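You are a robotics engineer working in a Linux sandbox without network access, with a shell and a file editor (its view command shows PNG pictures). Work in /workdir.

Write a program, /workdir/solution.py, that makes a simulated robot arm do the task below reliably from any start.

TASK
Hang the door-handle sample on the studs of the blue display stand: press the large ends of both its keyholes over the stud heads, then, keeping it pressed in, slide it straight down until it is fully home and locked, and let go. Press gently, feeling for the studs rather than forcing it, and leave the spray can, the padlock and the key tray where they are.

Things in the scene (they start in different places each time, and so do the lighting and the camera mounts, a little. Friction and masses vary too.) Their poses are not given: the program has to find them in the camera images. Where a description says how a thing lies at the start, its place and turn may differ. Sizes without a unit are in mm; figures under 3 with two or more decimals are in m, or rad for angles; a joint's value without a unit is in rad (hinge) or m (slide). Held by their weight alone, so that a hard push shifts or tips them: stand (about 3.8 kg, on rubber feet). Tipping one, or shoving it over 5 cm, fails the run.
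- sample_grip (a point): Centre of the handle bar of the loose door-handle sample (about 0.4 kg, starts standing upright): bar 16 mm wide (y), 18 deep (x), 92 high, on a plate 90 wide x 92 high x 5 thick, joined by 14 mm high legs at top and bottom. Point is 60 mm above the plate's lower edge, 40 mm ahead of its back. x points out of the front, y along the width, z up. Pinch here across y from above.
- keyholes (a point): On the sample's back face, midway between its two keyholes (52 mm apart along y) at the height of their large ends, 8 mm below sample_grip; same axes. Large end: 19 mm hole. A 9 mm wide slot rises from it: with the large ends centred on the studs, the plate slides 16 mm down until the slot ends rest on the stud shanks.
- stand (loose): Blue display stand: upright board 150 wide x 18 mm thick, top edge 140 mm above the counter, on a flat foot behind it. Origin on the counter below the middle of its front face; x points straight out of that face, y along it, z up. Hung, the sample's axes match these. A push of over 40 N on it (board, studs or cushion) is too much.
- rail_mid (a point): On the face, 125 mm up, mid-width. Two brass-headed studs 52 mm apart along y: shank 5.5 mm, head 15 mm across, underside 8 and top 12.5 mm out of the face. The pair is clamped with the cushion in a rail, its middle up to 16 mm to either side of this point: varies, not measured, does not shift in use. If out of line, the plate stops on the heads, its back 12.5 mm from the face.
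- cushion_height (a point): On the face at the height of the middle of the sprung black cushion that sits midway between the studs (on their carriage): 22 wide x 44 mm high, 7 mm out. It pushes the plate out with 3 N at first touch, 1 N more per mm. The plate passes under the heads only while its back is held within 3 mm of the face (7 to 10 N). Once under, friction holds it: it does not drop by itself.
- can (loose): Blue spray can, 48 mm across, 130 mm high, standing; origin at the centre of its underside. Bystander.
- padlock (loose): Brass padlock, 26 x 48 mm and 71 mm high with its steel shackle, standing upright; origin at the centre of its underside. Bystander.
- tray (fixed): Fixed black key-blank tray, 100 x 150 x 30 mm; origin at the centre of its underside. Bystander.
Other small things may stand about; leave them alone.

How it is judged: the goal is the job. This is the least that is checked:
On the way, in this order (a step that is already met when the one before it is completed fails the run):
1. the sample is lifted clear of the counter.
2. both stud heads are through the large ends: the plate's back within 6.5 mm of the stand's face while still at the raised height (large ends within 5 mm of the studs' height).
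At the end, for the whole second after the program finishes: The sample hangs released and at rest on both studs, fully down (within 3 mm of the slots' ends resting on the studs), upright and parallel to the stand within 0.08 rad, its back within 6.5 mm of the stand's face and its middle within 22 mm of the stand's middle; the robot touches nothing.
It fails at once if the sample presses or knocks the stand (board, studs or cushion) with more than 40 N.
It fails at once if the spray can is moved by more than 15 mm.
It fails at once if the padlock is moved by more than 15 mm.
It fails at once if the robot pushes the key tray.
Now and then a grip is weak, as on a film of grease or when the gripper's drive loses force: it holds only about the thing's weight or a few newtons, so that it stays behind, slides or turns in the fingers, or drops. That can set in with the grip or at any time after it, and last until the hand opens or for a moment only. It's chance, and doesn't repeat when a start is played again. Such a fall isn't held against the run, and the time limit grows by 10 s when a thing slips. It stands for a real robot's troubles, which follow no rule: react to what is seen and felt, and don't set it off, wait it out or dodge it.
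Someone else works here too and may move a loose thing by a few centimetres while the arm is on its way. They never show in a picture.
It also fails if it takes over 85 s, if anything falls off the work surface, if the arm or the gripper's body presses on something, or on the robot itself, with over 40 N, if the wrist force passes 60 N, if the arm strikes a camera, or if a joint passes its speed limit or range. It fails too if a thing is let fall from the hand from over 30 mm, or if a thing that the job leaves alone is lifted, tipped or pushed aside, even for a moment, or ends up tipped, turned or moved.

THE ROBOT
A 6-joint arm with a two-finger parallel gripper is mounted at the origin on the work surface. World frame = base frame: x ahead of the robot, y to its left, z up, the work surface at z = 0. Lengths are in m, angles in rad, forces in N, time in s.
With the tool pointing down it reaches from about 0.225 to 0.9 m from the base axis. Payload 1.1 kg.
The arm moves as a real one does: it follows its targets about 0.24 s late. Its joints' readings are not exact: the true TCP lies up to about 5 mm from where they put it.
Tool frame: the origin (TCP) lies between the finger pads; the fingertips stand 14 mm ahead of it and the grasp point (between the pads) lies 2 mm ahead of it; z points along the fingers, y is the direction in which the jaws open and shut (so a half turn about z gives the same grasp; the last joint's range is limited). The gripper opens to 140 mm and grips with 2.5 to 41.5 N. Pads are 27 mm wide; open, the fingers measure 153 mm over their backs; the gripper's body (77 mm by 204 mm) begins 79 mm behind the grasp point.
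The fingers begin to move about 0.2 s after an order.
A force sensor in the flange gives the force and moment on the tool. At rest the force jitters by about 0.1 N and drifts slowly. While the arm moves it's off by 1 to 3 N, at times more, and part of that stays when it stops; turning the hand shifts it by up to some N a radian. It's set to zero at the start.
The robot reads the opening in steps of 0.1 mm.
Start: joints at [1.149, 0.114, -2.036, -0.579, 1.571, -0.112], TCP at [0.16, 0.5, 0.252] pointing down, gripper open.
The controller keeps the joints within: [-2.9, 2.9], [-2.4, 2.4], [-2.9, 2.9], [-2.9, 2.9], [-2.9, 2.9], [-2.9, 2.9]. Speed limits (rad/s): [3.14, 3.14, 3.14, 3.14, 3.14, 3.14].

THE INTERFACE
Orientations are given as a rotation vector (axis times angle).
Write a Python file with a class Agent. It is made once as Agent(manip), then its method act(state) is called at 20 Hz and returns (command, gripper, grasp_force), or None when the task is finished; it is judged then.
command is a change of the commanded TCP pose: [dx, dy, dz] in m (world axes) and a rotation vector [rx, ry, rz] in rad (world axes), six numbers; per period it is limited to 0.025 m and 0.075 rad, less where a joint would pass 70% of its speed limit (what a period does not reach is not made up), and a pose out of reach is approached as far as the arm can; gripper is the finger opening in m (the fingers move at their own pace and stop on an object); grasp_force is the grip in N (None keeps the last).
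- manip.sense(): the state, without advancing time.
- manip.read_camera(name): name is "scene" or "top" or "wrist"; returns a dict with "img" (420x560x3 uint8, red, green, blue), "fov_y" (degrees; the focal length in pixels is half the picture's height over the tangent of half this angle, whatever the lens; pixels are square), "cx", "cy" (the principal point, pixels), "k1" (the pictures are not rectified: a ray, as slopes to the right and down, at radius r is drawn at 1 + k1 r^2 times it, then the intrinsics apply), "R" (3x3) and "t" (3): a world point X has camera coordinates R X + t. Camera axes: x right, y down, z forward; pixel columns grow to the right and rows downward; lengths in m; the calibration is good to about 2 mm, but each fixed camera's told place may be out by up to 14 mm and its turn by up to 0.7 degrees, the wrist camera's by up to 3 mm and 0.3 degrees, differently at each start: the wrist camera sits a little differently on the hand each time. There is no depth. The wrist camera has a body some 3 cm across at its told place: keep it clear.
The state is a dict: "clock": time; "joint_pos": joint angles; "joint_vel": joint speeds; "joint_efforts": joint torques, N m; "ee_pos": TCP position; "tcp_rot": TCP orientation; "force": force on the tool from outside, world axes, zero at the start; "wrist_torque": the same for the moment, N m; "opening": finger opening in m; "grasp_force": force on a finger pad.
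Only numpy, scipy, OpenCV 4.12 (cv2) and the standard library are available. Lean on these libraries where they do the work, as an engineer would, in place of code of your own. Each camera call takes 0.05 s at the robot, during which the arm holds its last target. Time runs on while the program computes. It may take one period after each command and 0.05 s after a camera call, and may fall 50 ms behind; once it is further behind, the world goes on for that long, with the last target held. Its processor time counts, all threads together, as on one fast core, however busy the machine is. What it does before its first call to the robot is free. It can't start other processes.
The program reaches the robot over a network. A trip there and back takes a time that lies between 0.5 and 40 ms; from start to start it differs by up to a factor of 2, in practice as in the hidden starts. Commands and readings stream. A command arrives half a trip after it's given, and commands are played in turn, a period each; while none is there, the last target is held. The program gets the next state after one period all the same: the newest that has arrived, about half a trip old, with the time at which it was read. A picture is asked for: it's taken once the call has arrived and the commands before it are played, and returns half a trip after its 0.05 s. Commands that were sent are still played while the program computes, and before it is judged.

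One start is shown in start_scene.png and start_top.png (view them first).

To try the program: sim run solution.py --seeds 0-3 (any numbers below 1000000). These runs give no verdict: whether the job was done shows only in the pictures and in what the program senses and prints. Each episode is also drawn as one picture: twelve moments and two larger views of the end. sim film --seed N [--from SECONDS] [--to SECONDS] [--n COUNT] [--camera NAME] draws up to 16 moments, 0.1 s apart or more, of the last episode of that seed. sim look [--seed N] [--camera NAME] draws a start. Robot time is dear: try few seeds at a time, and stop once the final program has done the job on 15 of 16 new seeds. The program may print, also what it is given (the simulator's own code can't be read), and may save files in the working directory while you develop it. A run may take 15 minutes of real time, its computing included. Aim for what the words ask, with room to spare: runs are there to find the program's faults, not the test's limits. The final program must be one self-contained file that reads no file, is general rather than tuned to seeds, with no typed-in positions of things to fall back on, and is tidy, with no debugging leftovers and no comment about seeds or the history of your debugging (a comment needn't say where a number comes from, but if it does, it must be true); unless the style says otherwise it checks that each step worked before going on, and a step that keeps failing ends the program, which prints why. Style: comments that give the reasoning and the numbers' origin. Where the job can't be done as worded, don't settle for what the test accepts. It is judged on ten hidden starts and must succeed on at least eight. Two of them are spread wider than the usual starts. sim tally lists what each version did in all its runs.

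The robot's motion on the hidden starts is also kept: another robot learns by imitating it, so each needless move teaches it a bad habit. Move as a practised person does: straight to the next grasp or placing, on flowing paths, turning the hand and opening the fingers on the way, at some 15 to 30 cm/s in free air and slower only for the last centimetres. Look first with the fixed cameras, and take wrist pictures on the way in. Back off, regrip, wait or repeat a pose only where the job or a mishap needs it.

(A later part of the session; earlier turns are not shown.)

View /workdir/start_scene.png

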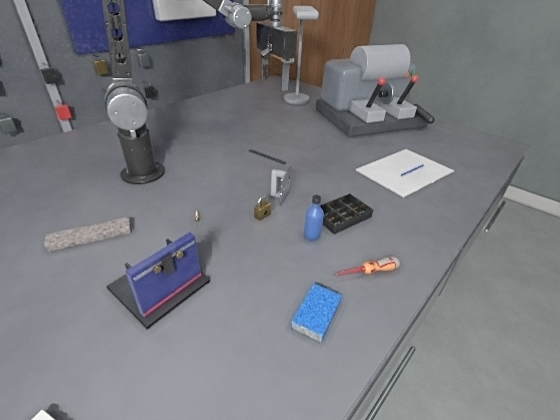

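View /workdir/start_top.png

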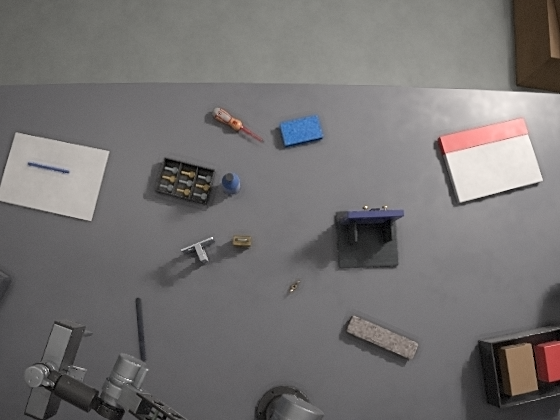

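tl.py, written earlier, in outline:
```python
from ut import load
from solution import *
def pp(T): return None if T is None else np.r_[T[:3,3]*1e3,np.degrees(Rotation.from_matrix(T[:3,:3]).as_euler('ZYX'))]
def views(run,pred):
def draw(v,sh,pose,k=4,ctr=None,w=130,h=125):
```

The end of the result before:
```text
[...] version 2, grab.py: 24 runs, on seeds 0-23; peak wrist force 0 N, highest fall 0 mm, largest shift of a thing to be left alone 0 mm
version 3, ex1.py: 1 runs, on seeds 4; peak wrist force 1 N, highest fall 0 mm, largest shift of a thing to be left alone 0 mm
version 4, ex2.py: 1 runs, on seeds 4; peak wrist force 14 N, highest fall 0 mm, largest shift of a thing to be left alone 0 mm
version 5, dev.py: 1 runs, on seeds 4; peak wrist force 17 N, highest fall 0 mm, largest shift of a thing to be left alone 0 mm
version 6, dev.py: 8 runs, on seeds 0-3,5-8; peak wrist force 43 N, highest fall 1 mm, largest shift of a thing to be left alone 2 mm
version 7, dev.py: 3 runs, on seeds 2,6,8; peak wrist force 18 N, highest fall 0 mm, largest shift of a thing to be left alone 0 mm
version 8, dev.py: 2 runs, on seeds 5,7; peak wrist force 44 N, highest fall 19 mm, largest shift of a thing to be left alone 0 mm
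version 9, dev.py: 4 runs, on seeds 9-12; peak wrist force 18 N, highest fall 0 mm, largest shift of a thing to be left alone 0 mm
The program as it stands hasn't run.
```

```bash
cd /workdir && sed -n 898,920p solution.py; echo ......; sed -n 1196,1360p solution.py
```

```bash
cd /workdir && python3 -c "
import pickle
d=pickle.load(open('data/run11_0.pkl','rb'))
for l in d['notes']:
    if 'press [' in l or 'slide [' in l: continue
    print(l)
"
```

```text
        joints = self.state["joint_pos"]
        self.arm = Glider([*self.state["ee_pos"], joints[0] - joints[5], 0])
        top, wrist = View(self.manip.read_camera("top")), View(self.manip.read_camera("wrist"))

        # The wrist camera may sit 3 mm from its told place; the pads in its picture show where.
        self.told_mount = wrist.to_camera @ self.hand
        pads, match = fit(wrist, pad_shape(self.state["opening"]), self.hand, [4 * MM] * 3 + [0] * 3, (10, 5, 3, 2))
        seen = hits(match, pads).mean() > 0.6
        self.mount = wrist.to_camera @ pads if seen else self.told_mount
        self.note("mount", inverse(self.hand) @ pads, seen)

        stand = find_stand(top)
        if stand is None:
            raise Failed("the top camera does not show the stand")
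        self.stand = Stand(stand)
        # The arm's own shiny parts can look like the sample.
        reach = np.hypot(*self.state["ee_pos"][:2]) / MM
        top.hide([box((-100, reach + 60), (-60, 130), (0, 600))], frame(yaw=joints[0]), 0)
        top.hide([box((-60, 60), (-110, 110), (-300, 14))], self.hand, 0)
        self.guesses = search_upright(top, (0.5, 0.1), 0.45)
        if not self.guesses:
            raise Failed("the top camera does not show the sample")
        self.sample = self.guesses.pop(0)
......
        """The picture gives the hung sample's height to about 3 mm."""
        return pose[2, 3] > 0.03 and carry(inverse(self.studs) @ pose, KEYHOLES)[2] < -SLOT + 5 * MM

    def hung_pose(self, view):
        """The sample's pose if the picture shows it on the studs, at any height; else None."""
        hidden = view.clear.copy()
        expected = self.studs @ frame((3 * MM, 0, -SLOT) - KEYHOLES)  # the cushion holds it against the heads
        view.hide(SAMPLE_SOLIDS, expected, 4)
        self.stand.matches = []
        self.stand.refit(view, self.stand.pose)  # the push may have shifted it a little
        view.clear = hidden
        home = self.studs @ frame((3 * MM, 0, -SLOT) - KEYHOLES)
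        for up in (0, 7 * MM, 14 * MM):
            pose, match = fit(view, SAMPLE_T, home @ frame((0, 0, up)), [0.1 * MM, 2 * MM, 5 * MM, 0, 0, 0.02], (4, 3, 2))
            self.note("hung", inverse(home) @ pose, agreement(match, pose))
            if agreement(match, pose) > 0.62:
                return pose
        return None

    def let_go(self):
        """Open, taking the arm's spring out at the same time so that it does not jump."""
        self.opening = READY
        self.arm.route = [Stop(np.r_[self.state["ee_pos"], self.arm.pose[3:]], 0.06)]
        yield from self.wait(0.25)

    def release(self):
        yield from self.let_go()
        yield from self.move(Stop(at_height(self.arm.pose, 0.215), 0.22))
        pose = self.hung_pose(self.wrist_view())
        if pose is None or not self.is_home(pose):
            raise Mishap("the sample does not hang fully home")

    # ---- after a mishap

    def take_from_studs(self):
        """Grip the sample where it hangs, short of home."""
        grasp = hand_pose(self.sample @ frame(GRIP_POINT + [0, 0, 2 * MM]) @ TOOL_DOWN)
        self.opening = READY
        yield from self.move(Stop(at_height(grasp, 0.215), blend=0.01), Stop(grasp, 0.15))
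        yield from self.close()
        self.note_grip()

    def lower(self, pose):
        """Come down at `pose` until the counter takes the sample's weight, let go and draw back."""
        lowest = carry(hand_frame(pose) @ self.held, SAMPLE_CORNERS)[:, 2].min()
        touch = at_height(pose, pose[2] - lowest)
        yield from self.move(Stop(at_height(touch, max(self.arm.pose[2], touch[2] + 0.02)), blend=0.01),
                             Stop(at_height(touch, touch[2] + 0.012), 0.2))
        yield from self.wait(0.2)
        hanging = self.state["force"][2]
        self.arm.route = [Stop(at_height(touch, max(touch[2] - 0.06, 0.035)), 0.025)]
        while self.arm.route and self.holding and self.state["force"][2] - hanging < 6:
            yield
        yield from self.let_go()
        yield from self.move(Stop(hand_pose(hand_frame(self.arm.pose) @ frame((0, 0, -0.06))), 0.2))

    def set_down(self):
        """Put a sample that is still in the fingers on a free part of the counter; returns where."""
        yield from self.wait(0.3)
        view = self.wrist_view()
        held = search_held(view, self.gripped, np.arange(-1.3, 0.2, 0.04), np.arange(0, 0.04, 0.005), 4)
        self.note("set_down", held.share, inverse(self.gripped @ frame(PAD_MIDDLE)) @ held.pose @ frame(PAD_MIDDLE))
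        if not self.holding:
            return self.state["ee_pos"][:2]
        # If it cannot be made out, allow for its hanging as low as it can.
        self.held = held.pose if held.share > 0.65 else nudge((0, 0, 0.04, 0, 0, 0)) @ self.gripped
        position = self.arm.pose[:3]
        if np.linalg.norm(position[:2] - carry(self.sample, GRIP_POINT)[:2]) < 0.02:
            place = carry(self.sample, GRIP_POINT)[:2]
        else:
            place = self.counter.free_place(position, 0.09, 0.15)
            yield from self.move(Stop(at_height(self.arm.pose, CARRY + 0.03), blend=0.02))
        tilt = pitch_of(TOOL_DOWN @ self.held)
        heading = self.arm.pose[3] + base_angle(place) - base_angle(position)
        yield from self.lower(np.r_[place, position[2], heading, -tilt if abs(tilt) < 0.45 else 0])
        return place

    def locate(self, place):
        """Look down from above where the sample was last held: it stands, lies or hangs there."""
        heading = self.arm.pose[3]
        rise = [Stop(at_height(self.arm.pose, max(self.arm.pose[2], HOVER)), blend=0.02)]
        for shift in [(0, 0), (-0.08, 0), (0, 0.12), (0, -0.12)]:
            lookout = np.r_[place + frame(yaw=heading)[:2, :2] @ shift, 0.25, heading, 0]
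            self.arm.route, rise = [*rise, Stop(lookout)], []
            while self.arm.route:
                if self.state["ee_pos"][2] > 0.175:
                    self.opening = WIDE  # out of the picture's way
                yield
            yield from self.wait(0.35)
            view = self.wrist_view()
            pose = None
            if self.stand.known and distance(view.hand, self.studs) < 0.2:
                pose = self.hung_pose(view)
            if pose is None:
                pose = find_upright(view, lookout[:2], 0.2)
            if pose is None:
                pose = find_lying(view, lookout[:2], 0.25)
            self.note("locate", pose)
            if pose is not None:
                return pose
        raise Failed("the sample is lost, or has come to rest in a way that the hand cannot right")

    def stand_up(self, lying):
        """Take the sample off its back with a leaning hand, and put it down upright."""
        def grip(lean, height=40 * MM):
            hand = lying @ frame((height, 0, 54 * MM), pitch=lean) @ TOOL_DOWN
            if abs(wrap(yaw_of(hand @ TOOL_DOWN) - base_angle(hand[:3, 3]))) > np.pi / 2:
                hand = hand @ frame(yaw=np.pi)  # the same grip, with the last joint near its middle
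            return hand

        def possible(hand):
            raised = frame((0, 0, CARRY - hand[2, 3])) @ hand @ frame((0, 0, -0.06))
            bent = joint_angles(raised)[0][2] < -0.5
            return bent and joint_angles(hand)[1] > 0.15 and self.counter.hand_clearance(hand) > 0.025

        # A lean of 45 degrees shares the quarter turn evenly between taking and setting down.
        hand = next(filter(possible, map(grip, np.radians([45, 60]))), None)
        cramped = hand is None
        if cramped:
            hand = grip(np.pi / 2, 48 * MM)  # take it straight from above, and lay it in the open first
        grasp, back = hand_pose(hand), hand_pose(hand @ frame((0, 0, -0.06)))
        self.opening = READY
        yield from self.move(Stop(at_height(back, HOVER), blend=0.02), Stop(back, 0.2, 0.015), Stop(grasp, 0.1))
        yield from self.wait(0.1)
        yield from self.close()
        self.held = self.gripped = inverse(self.hand) @ lying

        # Leaning across the arm's plane costs no reach, and suits the last joint in the next grip.
        place = self.counter.free_place(grasp, 0.08, 0.22)
        heading = base_angle(place) + np.copysign(np.pi / 2, grasp[3] - base_angle(grasp))
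        flipped = abs(wrap(yaw_of(hand @ TOOL_DOWN) - yaw_of(lying))) > np.pi / 2
        goal = frame(yaw=heading + np.pi * flipped, pitch=-np.pi / 2 if cramped else 0) @ inverse(self.held)
        goal[:3, 3] = *place, CARRY
        goal = hand_pose(goal)
        self.arm.route = [Stop(at_height(grasp, CARRY), blend=0.03), Stop(goal)]
        while self.arm.length(goal - self.arm.pose) > 0.02:
            self.check_grip()
            yield
        yield from self.lower(goal)

    def recover(self):
        """Get back to an empty hand and a sample that stands on the counter or hangs on the studs."""
        for _ in range(5):
            self.arm.route = []
            place = self.state["ee_pos"][:2]
            try:
                if self.holding and self.held is not None:
                    offset = self.keyhole_offset()
                    if self.heads_through and offset[2] < -4 * MM:
                        yield from self.let_go()  # under the heads it cannot fall
                    else:
                        if self.stand.known and offset[0] < 0.02 and np.linalg.norm(offset) < 0.04:
                            yield from self.move(Stop(self.hang_pose((0.035, *offset[1:])), 0.06))
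                        place = yield from self.set_down()
                self.opening, self.held, self.heads_through = READY, None, False
                pose = yield from self.locate(place)
                if abs(pitch_of(pose)) < 1:
                    self.sample = pose
                    return
                yield from self.stand_up(pose)
            except Mishap as mishap:
                print(f"{self.clock:.1f} s: {mishap}")
        raise Failed("the sample cannot be stood up again")
```

```text
0.0 mount [-1.76  0.96  0.14  0.    0.   -0.  ] True
0.0 top [422.46 137.57  -2.3  170.     0.     0.  ] [ 406.88 -149.06    0.    -16.7     0.      0.  ]
0.0 >> pick
1.9667 sample [439.12 142.91  -2.29 169.7    0.     0.  ] [367.7  176.74 196.79]
2.2167 sample [437.25 143.07  -2.18 168.64   0.     0.  ] [382.87 150.74 190.88]
2.475 sample [436.61 143.41  -2.17 168.58   0.     0.  ] [393.83 144.92 172.8 ]
2.7417 sample [435.96 143.25  -2.13 168.48   0.     0.  ] [398.61 146.35 128.56]
3.5 closed 0.0158 41.5065
3.5 >> bring
3.95 held 0.9737 [-0.77 -0.81 -0.44 -0.82 -0.07  0.  ]
4.4083 held 0.987 [-0.79 -0.86 -0.53 -0.79 -0.06  0.  ]
4.8667 held 0.961 [-0.89 -0.92 -0.4  -0.85 -0.14  0.  ]
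5.3333 held 1.0 [-0.93 -0.83  0.01 -0.86 -0.33  0.  ]
5.7917 held 0.974 [-0.88 -0.81 -0.11 -0.87 -0.22  0.  ]
6.25 held 0.9333 [-0.74 -0.67 -0.43 -0.83 -0.09  0.  ]
6.7167 held 0.878 [-0.53 -0.55 -0.41 -0.34 -0.07  0.  ]
6.9833 held 0.9259 [-0.71 -0.73 -0.21 -0.61 -0.21  0.  ]
7.0917 stand True [ 416.23 -148.35   -0.69  -19.34    0.04    0.  ] -11.6399 [  7.54 127.28  89.85]
7.2417 held 0.9383 [-0.7  -0.74 -0.27 -0.63 -0.21  0.  ]
7.35 stand True [ 415.87 -149.24   -1.67  -19.06    0.04    0.  ] -11.2207 [ 14.53 119.17  89.45]
7.5 held 0.939 [-0.64 -0.74 -0.34 -0.64 -0.12  0.  ]
7.6167 stand True [ 415.68 -149.83   -2.17  -18.84    0.03    0.  ] -11.1497 [22.77 80.03 89.81]
7.9667 held 0.9024 [-0.59 -0.71 -0.31 -0.56 -0.14  0.  ]
8.0833 stand True [ 415.82 -149.75   -2.05  -18.89    0.03    0.  ] -11.1872 [29.92 -1.74 66.8 ]
8.4333 held 0.8472 [-0.7  -0.72 -0.16 -0.66  0.02 -0.  ]
8.5417 stand False [ 415.82 -149.75   -2.05  -18.89    0.03    0.  ] -11.1872 [23.31 -1.71  6.74]
8.8917 held 0.9759 [-0.59 -0.67 -0.07 -0.49 -0.23  0.  ]
9.0 stand False [ 415.82 -149.75   -2.05  -18.89    0.03    0.  ] -11.1872 [22.72  0.76 38.97]
9.15 held 0.9157 [-0.06 -0.05  0.24  0.72 -0.47 -0.  ]
9.2667 stand False [ 415.82 -149.75   -2.05  -18.89    0.03    0.  ] -11.1872 [25.28 14.07 91.65]
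9.4167 held 0.8415 [-0.49 -0.78 -0.33 -0.58 -0.05  0.  ]
9.525 stand False [ 415.82 -149.75   -2.05  -18.89    0.03    0.  ] -11.1872 [ 27.42  53.73 115.66]
9.675 held 0.9756 [-0.65 -0.75 -0.43 -0.6  -0.1   0.  ]
9.7833 stand False [ 415.82 -149.75   -2.05  -18.89    0.03    0.  ] -11.1872 [ 29.79  97.49 104.37]
9.9333 held 0.939 [-0.64 -0.7  -0.26 -0.58 -0.16  0.  ]
10.0417 stand True [ 417.35 -147.54   -1.18  -18.68    0.05    0.  ] -12.0958 [ 28.88 120.29  91.66]
10.1917 held 0.9268 [-0.65 -0.68 -0.31 -0.55 -0.12  0.  ]
10.3083 stand True [ 417.38 -147.65   -0.92  -18.66    0.04   -0.  ] -11.9472 [ 29.92 140.66  91.24]
10.4583 held 0.9268 [-0.61 -0.66 -0.32 -0.54 -0.09  0.  ]
10.5667 stand True [ 417.1  -147.99   -1.19  -18.7     0.06   -0.  ] -11.7012 [ 30.54 122.64  90.35]
10.7167 held 0.9512 [-0.63 -0.75 -0.36 -0.59 -0.12  0.  ]
10.825 stand True [ 416.76 -148.6    -1.39  -18.74    0.06    0.  ] -11.8853 [31.07 72.91 88.7 ]
11.175 held 0.8916 [-0.15 -0.38  0.04  0.2  -0.23 -0.  ]
11.2917 stand True [ 416.27 -149.62   -1.73  -18.79    0.03    0.01] -10.9724 [30.01 -3.51 59.17]
11.6417 held 0.8947 [-0.99 -1.03 -0.11 -1.15 -0.54  0.01]
11.7583 stand True [ 416.72 -148.84   -1.25  -18.75    0.07    0.01] -11.5464 [22.59 -1.21  4.35]
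11.9083 held 0.8625 [-0.78 -0.7  -0.14 -0.63 -0.21  0.  ]
12.0167 stand True [ 416.97 -148.81   -0.67  -18.71    0.09    0.  ] -11.3453 [22.46  0.06  1.87]
12.0167 >> hang/press
13.7167 >> hang/slide
14.925 home [  2.48  -0.85 -17.08] [ 4.98  1.28 14.27]
14.925 >> release/let_go
15.175 >> release
15.925 hung [ 0.   -1.9  -1.71 -0.17  0.    0.  ] 1.0
15.925 >>
```

```bash
cd /workdir && cat > t30.py <<'E'
from tl import *
V=views('run11_0',lambda p:p['phase']=='bring' and 7.9<p['st']['clock']<9)
I=[]
for v in V:
    v.hide(SAMPLE_SOLIDS,v.hand@v.p['held'],2)
    pose=v.p['stand']
    m=match_edges(v,BOARD,pose,2); h=hits(m,pose)
    print(v.t,[(g.sum(),h[g].mean()) for g in (m.crosswise,~m.crosswise)],misses(m,pose))
    I.append(draw(v,BOARD,pose,k=2,w=400,h=300,ctr=(280,200)))
sheet(I,2)
E
python3 t30.py
```

View /workdir/m1.png

```text
7.9667 [(np.int64(8), np.float64(1.0)), (np.int64(38), np.float64(0.9736842105263158))] [ 0.41  0.39  0.34  0.39  0.45  0.42  0.43  0.25 -0.15  0.13  0.19  0.35  0.48  0.75 -0.   -0.13  0.08  0.38  0.33  0.42  0.61  1.05  1.08  1.42 -0.44  0.49  0.09  0.13 -0.42 -0.28 -0.03  0.03 -0.39
 -0.46 -0.13 -0.57 -0.47  0.25 -0.33  0.28 -0.2  -0.74 -1.06 -0.88 -0.06  0.24]
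8.4333 [(np.int64(11), np.float64(1.0)), (np.int64(17), np.float64(0.058823529411764705))] [-0.34 -0.35 -0.35 -0.36 -0.46 -0.42 -0.32 -0.22 -0.19 -0.11 -0.07  2.12  1.75  1.47  1.1   1.57  1.84  2.05  1.92  2.5   2.08  1.79  2.5   2.5   2.5  -1.92 -1.42  2.5 ]
8.8917 [(np.int64(10), np.float64(1.0)), (np.int64(17), np.float64(0.058823529411764705))] [-1.13 -0.96 -0.88 -0.9  -1.02 -1.07 -0.91 -0.87 -0.87 -0.87  1.16  1.81  1.49  1.83  1.58  2.28  1.96  1.24  1.59  1.93  1.97  2.5   2.46  2.42 -2.18 -1.41  2.5 ]
```

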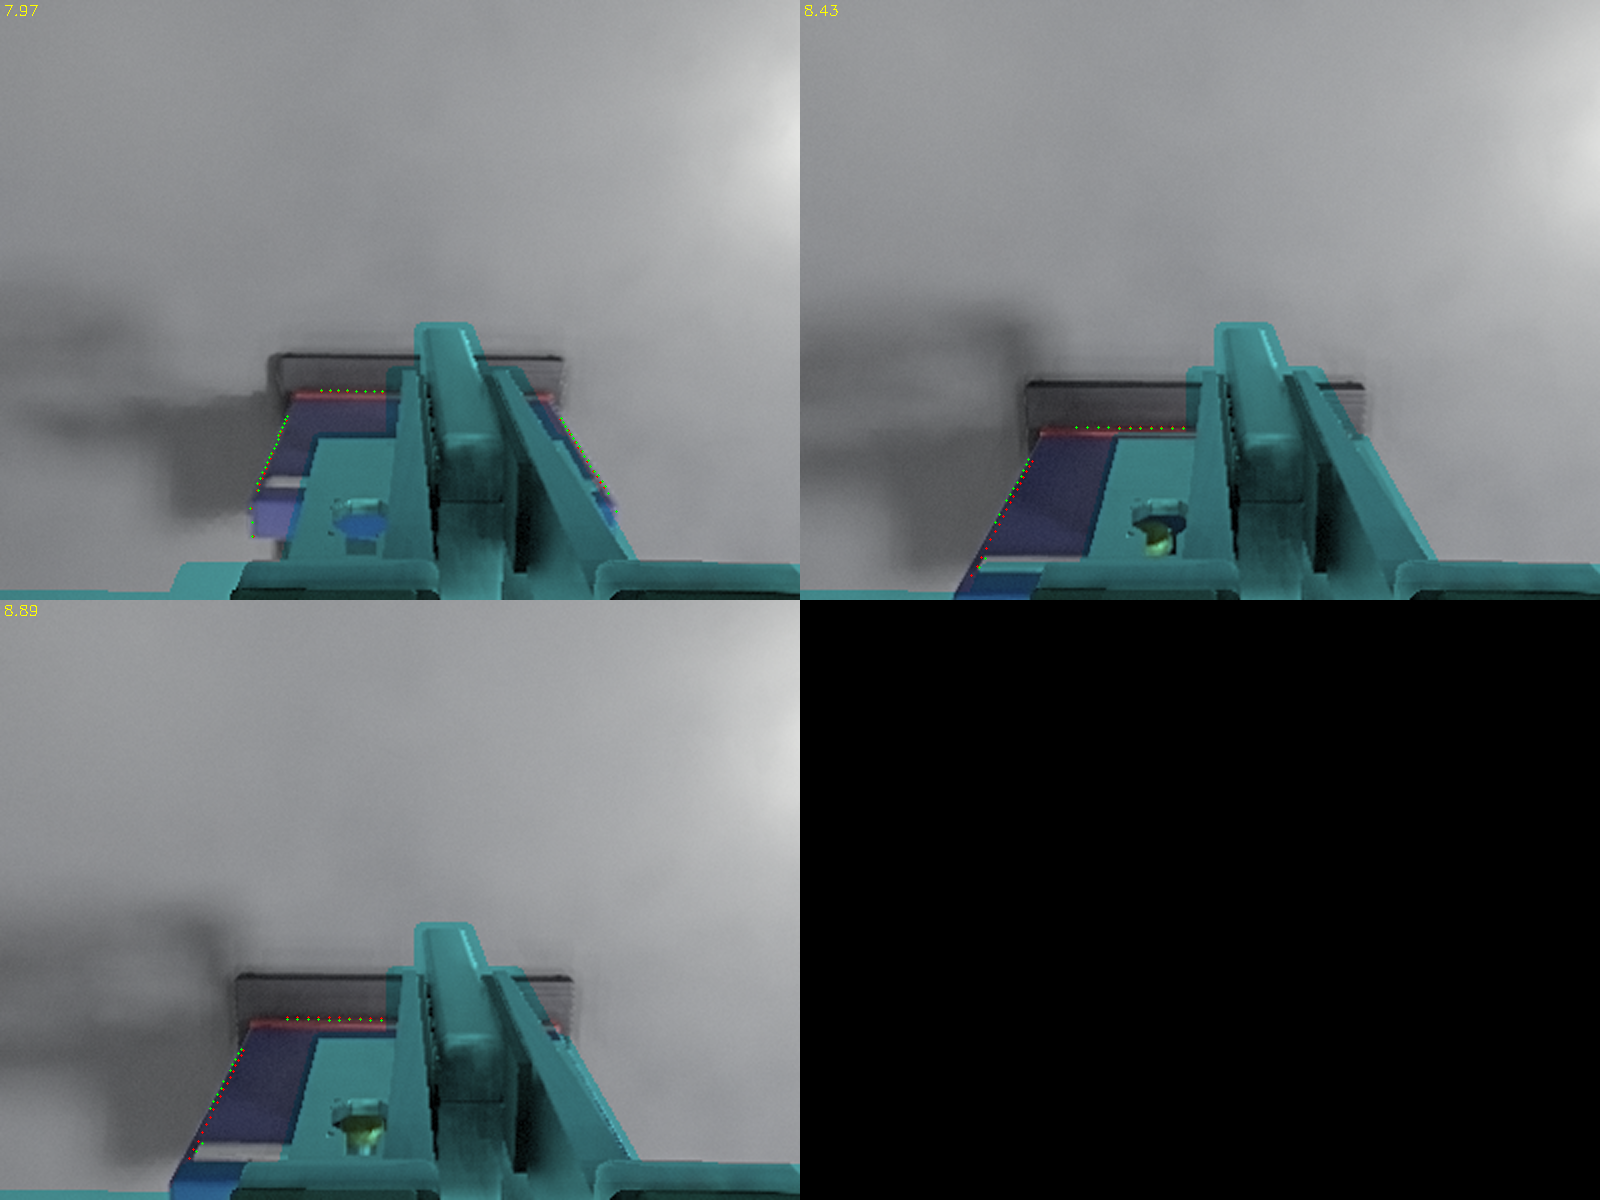

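```bash
cd /workdir && ls data | tr '\n' ' '; cat > t31.py <<'E'
from tl import *
import sys
for run in sys.argv[1:]:
    V=views(run,lambda p:p['phase'].startswith(('bring','hang','release')) and p['held'] is not None)
    ref=V[-2].p['stand']; print(run,pp(ref))
    for v in V:
        if np.linalg.norm(v.hand[:2,3]-ref[:2,3])>0.22: continue
        if v.p['phase']!='release': v.hide(SAMPLE_SOLIDS,v.hand@v.p['held'],2)
        else: continue
        pose,m=fit(v,BOARD,ref,[.003,.003,1*MM,.002,.002,.02],(4,2),ref,(0,0,STUD_HEIGHT))
        h=hits(m,pose); s=brass_spots(v); r=[]
        if len(s):
            for x,y,_ in carry(inverse(pose),v.on_level(s,pose[2,3]+STUD_HEIGHT)):
                if abs(x-HEADS[0,0])<6*MM: r.append((x/MM,(y-np.sign(y)*.026)/MM))
        sides=[(m.points[:,1]>.07).sum(),(m.points[:,1]<-.07).sum(),m.crosswise.sum()]
        print(f'{v.t:5.2f}',carry(inverse(ref)@v.hand@v.p['held'],KEYHOLES)/MM,pp(inverse(ref@frame((0,0,.125)))@pose@frame((0,0,.125)))[:4],np.array(sides),f'{h.mean():.2f}',np.array(r).ravel())
E
python3 t31.py run9_0 run10_0 run11_0 run12_0 run2_1 run6_1 run8_1
```

```text
bundle.pkl ex1.pkl ex2.pkl run0_0.pkl run10_0.pkl run11_0.pkl run12_0.pkl run1_0.pkl run2_0.pkl run2_1.pkl run3_0.pkl run4_0.pkl run5_0.pkl run5_1.pkl run6_0.pkl run6_1.pkl run7_0.pkl run8_0.pkl run8_1.pkl run9_0.pkl start0.pkl start1.pkl start10.pkl start11.pkl start12.pkl start13.pkl start14.pkl start15.pkl start16.pkl start17.pkl start18.pkl start19.pkl start2.pkl start20.pkl start21.pkl start22.pkl start23.pkl start3.pkl start4.pkl start5.pkl start6.pkl start7.pkl start8.pkl start9.pkl run9_0 [ 572.12 -144.75   -1.25   10.9    -0.01    0.01]
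 5.88 [ 15.19 174.36 223.06] [ 0. -0.  0.  0.] [0 0 0] nan []
 6.34 [ 28.98 143.63 217.96] [-0.58 -0.    0.02 -0.01] [ 0  0 15] 1.00 []
 6.61 [ 40.74 129.   214.3 ] [-0.23  0.9  -0.05 -0.04] [ 0 15 20] 0.97 [9.49 6.6  9.79 5.77]
 6.88 [ 48.12 120.74 212.72] [ 0.33  0.17 -0.02  0.01] [ 0 20 21] 0.98 [9.62 7.09 8.85 6.5 ]
 7.13 [ 46.29  95.82 212.99] [ 0.22 -0.09 -0.    0.13] [ 0 20 16] 0.94 [9.74 6.76]
 7.60 [ 31.47  10.29 193.39] [-0.51 -0.19 -0.15  0.07] [19 19  7] 0.98 []
 8.07 [ 22.89   5.21 130.24] [-0.69  0.38  0.    0.09] [13 13  2] 0.96 []
 8.22 [ 23.48   6.12 126.49] [-0.37  0.31 -0.02 -0.01] [12 12  1] 0.96 []
 9.93 [  1.46   6.01 124.27] [-1.09  0.59  0.1   0.2 ] [17 17 10] 1.00 []
run10_0 [ 651.69 -262.14   -1.2   -13.6     0.07    0.02]
 9.24 [-27.26 200.62 225.69] [-0.21 -0.19 -0.23 -0.22] [17  5 39] 0.97 [10.83 -0.19]
 9.51 [ 10.98 147.67 217.22] [ 0.05  0.02 -0.06 -0.02] [17 17 46] 0.96 [10.88 -0.25 10.39  0.52]
 9.78 [ 28.04 124.11 214.31] [ 0.1  -0.    0.01 -0.05] [ 0 20 44] 0.97 [10.29  0.37 10.76 -0.02]
10.04 [ 30.68  98.11 214.21] [ 0.02 -0.03  0.05 -0.06] [ 0 20 34] 0.98 [10.41  0.41 10.68 -0.28]
10.51 [ 30.54   2.93 202.59] [-0.26 -0.11  0.28 -0.14] [20 19  8] 1.00 []
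10.97 [ 24.18  -3.95 137.37] [-0.3   0.02  0.13  0.04] [15 15  8] 1.00 []
11.14 [ 22.98   0.27 126.68] [-0.47  0.08  0.01  0.02] [13 13  1] 1.00 []
12.81 [  2.99  -0.64 124.22] [-0.59 -0.11  0.33 -0.21] [17 17 11] 1.00 []
run11_0 [ 416.97 -148.81   -0.67  -18.71    0.09    0.  ]
 5.79 [-30.88 166.34 220.64] [-0.  0.  0.  0.] [0 0 0] nan []
 6.25 [-21.87 139.6  217.99] [-0.  0.  0.  0.] [0 0 0] nan []
 6.72 [ -8.3  123.46 215.21] [-1.14  0.07  0.02 -0.53] [ 0  7 22] 0.93 [ 10.2  -12.62]
 6.98 [  3.37 117.46 213.71] [-0.94  0.36 -0.13 -0.61] [ 0 19 39] 0.90 [ 10.34 -11.93  10.46 -11.83]
 7.24 [ 11.67 113.5  212.86] [-0.43 -0.   -0.4  -0.17] [ 0 20 43] 0.92 [ 10.14 -11.54  10.54 -11.7 ]
 7.50 [ 18.04  90.34 213.43] [ 0.04 -0.98 -0.25 -0.05] [ 0 20 32] 0.94 [ 10.23 -11.96  10.67 -12.51]
 7.97 [ 28.68  -1.84 202.63] [ 0.03 -1.35 -0.19 -0.1 ] [20 18  8] 0.98 []
 8.43 [ 23.48 -16.05 138.21] [-0.52  0.35  0.04 -0.23] [17  0 11] 1.00 []
 8.89 [ 20.84 -11.82 143.5 ] [-1.13  0.67  0.07 -0.14] [17  0 10] 1.00 []
 9.15 [ 22.57  -8.81 192.62] [-1.04  1.06  0.26  0.23] [20  5 11] 1.00 []
 9.42 [ 25.74  20.1  235.5 ] [-0.5   1.7  -0.09 -0.08] [13 20  7] 0.95 []
 9.68 [ 27.44  69.46 235.61] [ 0.41  2.6  -0.22  0.13] [ 0 20 22] 0.93 [  9.85 -12.47]
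 9.93 [ 28.71  99.08 218.09] [-0.05  1.37 -0.46  0.01] [ 0 20 34] 0.98 [ 10.13 -12.03  10.74 -12.21]
10.19 [ 29.   124.34 214.39] [ 0.02  1.15 -0.    0.03] [ 0 20 44] 0.95 [ 10.27 -11.65  10.65 -11.8 ]
10.46 [ 30.14 127.46 214.86] [-0.05 -0.58 -0.26 -0.06] [ 0 20 44] 0.97 [ 10.24 -11.63  10.78 -11.91]
10.72 [ 30.33  84.87 213.12] [-0.11 -0.98 -0.2  -0.02] [ 0 20 28] 0.96 [ 10.18 -12.26  10.58 -12.96]
11.18 [ 30.17  -6.6  197.27] [ 0.03 -1.34 -0.07 -0.02] [20  3  9] 1.00 []
11.64 [ 23.45 -14.43 133.75] [-0.22  0.73  0.03  0.31] [17  0 11] 1.00 []
11.91 [ 22.54 -11.8  126.05] [-0.52  0.6   0.04  0.04] [12  0  4] 1.00 []
13.72 [  1.63 -12.03 124.4 ] [-0.81  0.44  0.08 -0.18] [19 17 10] 1.00 []
run12_0 [ 443.23 -222.55    0.39  -12.72   -0.01    0.01]
 6.80 [ 43.95 161.33 216.16] [ 0.29  0.25 -0.03 -0.02] [ 0  2 21] 1.00 []
 7.07 [ 34.99 132.96 213.26] [ 0.38  0.36  0.1  -0.01] [ 0 20 32] 0.96 [ 9.97 -4.52 10.39 -5.68]
 7.33 [ 33.88 125.92 212.87] [ 0.1  -0.23  0.11 -0.14] [ 0 20 43] 0.95 [10.41 -4.09 10.75 -4.68]
 7.58 [ 33.56 102.79 212.39] [ 0.12 -0.26  0.08 -0.22] [ 0 20 35] 0.98 [10.15 -4.17 10.37 -4.97]
 8.05 [ 30.29   5.58 204.69] [-0.12 -0.07  0.02 -0.12] [20 20  7] 1.00 []
 8.52 [ 24.56 -12.33 144.58] [-0.34  0.26  0.02 -0.14] [15  0 10] 1.00 []
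 8.72 [ 23.08  -6.   126.62] [-0.19  0.3   0.12  0.35] [11 12  2] 1.00 []
10.43 [  1.76  -5.33 122.55] [-0.35  0.06  0.   -0.04] [18 17 10] 1.00 []
run2_1 [ 419.41 -285.64   -2.17  -16.33   -0.     -0.  ]
 8.67 [ 43.18 195.7  220.39] [ 0.21 -0.56  0.48  0.39] [17  4 37] 0.98 [11.12  1.6 ]
17.00 [ 97.44 155.85  85.46] [ 0. -0. -0. -0.] [0 0 0] nan []
17.47 [ 91.96 151.9  199.67] [-0.48 -0.53  0.07 -0.04] [ 0  1 19] 1.00 []
17.73 [ 67.62 136.61 234.97] [-0.19 -0.9   0.16 -0.12] [ 0 19 21] 0.95 [ 9.89  3.15 10.15  2.89]
18.00 [ 46.39 124.76 225.79] [ 0.09 -0.79  0.08  0.07] [ 0 20 22] 0.95 [10.22  3.38 10.3   3.08]
18.26 [ 41.88 102.75 212.19] [-0.17 -1.09  0.1   0.06] [ 0 19 18] 0.97 [10.29  3.23]
18.72 [ 31.42  11.04 204.48] [ 0.01 -0.74  0.18  0.1 ] [20 20  6] 1.00 []
19.18 [ 23.36  -1.36 141.91] [-0.25  0.33  0.13  0.21] [15 14  8] 1.00 []
19.34 [ 22.66   1.88 131.02] [-0.19  0.02 -0.01 -0.05] [13 12  1] 1.00 []
19.51 [ 23.59   2.6  129.6 ] [-0.26  0.28  0.06  0.21] [12 11  1] 1.00 []
19.68 [ 23.51   3.17 128.69] [-0.35  0.29  0.09  0.32] [12 11  1] 1.00 []
28.80 [130.48  -0.35  85.23] [ 0. -0. -0. -0.] [0 0 0] nan []
29.26 [127.3   -5.94 198.58] [ 0. -0. -0. -0.] [0 0 0] nan []
29.67 [ 79.93 -57.91 234.27] [ 0.02 -1.27 -0.04 -0.03] [20  0  9] 1.00 [9.83 2.59]
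39.45 [  91.04 -164.12   74.68] [ 0. -0. -0. -0.] [0 0 0] nan []
39.92 [  89.97 -162.7   188.54] [ 0.08 -0.32 -0.03  0.02] [ 8  0 24] 1.00 []
40.17 [  71.3  -146.43  233.44] [ 0.16 -0.35 -0.    0.06] [19  0 24] 0.98 [9.84 2.68 9.93 3.64]
40.43 [  39.33 -119.23  234.67] [ 0.03 -0.41 -0.01  0.03] [20  0 45] 0.98 [10.52  3.53 10.63  2.67]
40.69 [ 26.45 -82.59 219.77] [-0.02  0.37  0.   -0.03] [20  0 39] 0.98 [10.58  2.6 ]
41.16 [ 30.67   3.45 197.54] [0.04 0.17 0.14 0.03] [20 19  7] 1.00 []
41.62 [ 23.89   6.7  135.07] [-0.09  0.03  0.   -0.01] [14 12  0] 1.00 []
41.79 [ 23.68   4.48 130.74] [-0.11  0.02  0.   -0.01] [13 11  0] 1.00 []
run6_1 [ 521.67 -116.22   -1.21   -4.71   -0.01    0.01]
 5.17 [ -7.61 211.94 226.82] [ 0.55  0.73 -0.28 -0.01] [17  2 36] 1.00 [10.55 14.25]
 5.43 [ 16.96 149.81 220.47] [ 0.68  0.46 -0.2   0.09] [17 16 46] 0.95 [10.8  14.24 10.09 15.56]
 5.70 [ 31.   115.23 216.42] [0.96 0.21 0.1  0.06] [ 0 20 40] 0.98 [ 9.93 15.51 10.45 14.59]
 6.16 [ 33.28  39.14 211.49] [ 0.31  0.07 -0.06 -0.05] [ 4 20  8] 0.97 []
 6.62 [ 25.56  11.69 149.47] [0.12 0.15 0.2  0.03] [15 15  7] 1.00 []
 6.84 [ 23.99  14.84 130.58] [ 0.    0.18  0.05 -0.07] [12 12  2] 1.00 []
16.68 [120.71 -93.26  84.81] [ 0. -0.  0.  0.] [0 0 0] nan []
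17.15 [113.24 -94.43 198.98] [ 0.81  0.   -0.06  0.09] [ 0  0 12] 1.00 []
17.46 [ 72.15 -96.35 236.16] [ 0.34 -0.57 -0.04 -0.05] [18  0 16] 1.00 [ 9.56 15.62  9.72 15.79]
17.73 [ 36.16 -96.68 224.35] [0.01 0.02 0.01 0.04] [20  0 41] 0.98 [10.21 15.5   9.97 15.01]
17.99 [ 26.81 -76.77 210.12] [-0.07 -0.06  0.01 -0.08] [20  0 37] 0.98 [10.23 15.43 10.11 15.08]
18.46 [ 30.75  11.27 199.89] [ 0.17 -0.02  0.11 -0.23] [20 20  6] 1.00 []
18.92 [ 24.    19.54 136.46] [-0.08 -0.01  0.    0.  ] [ 0 13  8] 1.00 []
19.13 [ 23.72  16.67 129.18] [ 0.17  0.24  0.16 -0.16] [12 12  3] 1.00 []
run8_1 [ 546.93 -198.62   -1.2    11.61    0.09    0.01]
14.13 [ -3.54 223.95  74.99] [-2.2   0.3   0.09  0.34] [ 9  0 11] 0.95 []
14.60 [ -1.42 218.21 187.04] [-1.82  0.09 -0.23 -0.2 ] [17  0 32] 1.00 [11.07 11.09]
14.87 [  5.21 194.15 227.05] [-0.62 -0.06 -0.35  0.18] [17 10 41] 1.00 [10.62 10.71 10.49 11.01]
15.12 [ 19.9  148.95 227.13] [ 0.18 -0.5  -0.2   0.25] [17 20 46] 0.89 [10.68 10.95 10.14 11.39]
15.38 [ 31.66 116.7  216.95] [-0.07 -0.05 -0.22  0.13] [ 0 20 42] 0.95 [10.53 11.15 10.22 11.56]
15.64 [ 35.76 109.68 217.43] [-0.1  -0.01 -0.17 -0.06] [ 0 20 38] 0.95 [10.22 11.68]
16.10 [ 32.64  42.02 212.95] [-0.3  -0.59 -0.13  0.13] [ 3 20 10] 0.94 []
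16.57 [ 25.91   5.94 157.55] [0.09 0.44 0.06 0.  ] [17 17  7] 0.98 []
16.88 [ 23.28  10.68 130.39] [ 0.11  0.24  0.09 -0.16] [14 13  1] 1.00 []
/workdir/t31.py:16: RuntimeWarning: Mean of empty slice.
  print(f'{v.t:5.2f}',carry(inverse(ref)@v.hand@v.p['held'],KEYHOLES)/MM,pp(inverse(ref@frame((0,0,.125)))@pose@frame((0,0,.125)))[:4],np.array(sides),f'{h.mean():.2f}',np.array(r).ravel())
numpy/_core/_methods.py:144: RuntimeWarning: invalid value encountered in scalar divide
  ret = ret.dtype.type(ret / rcount)
```

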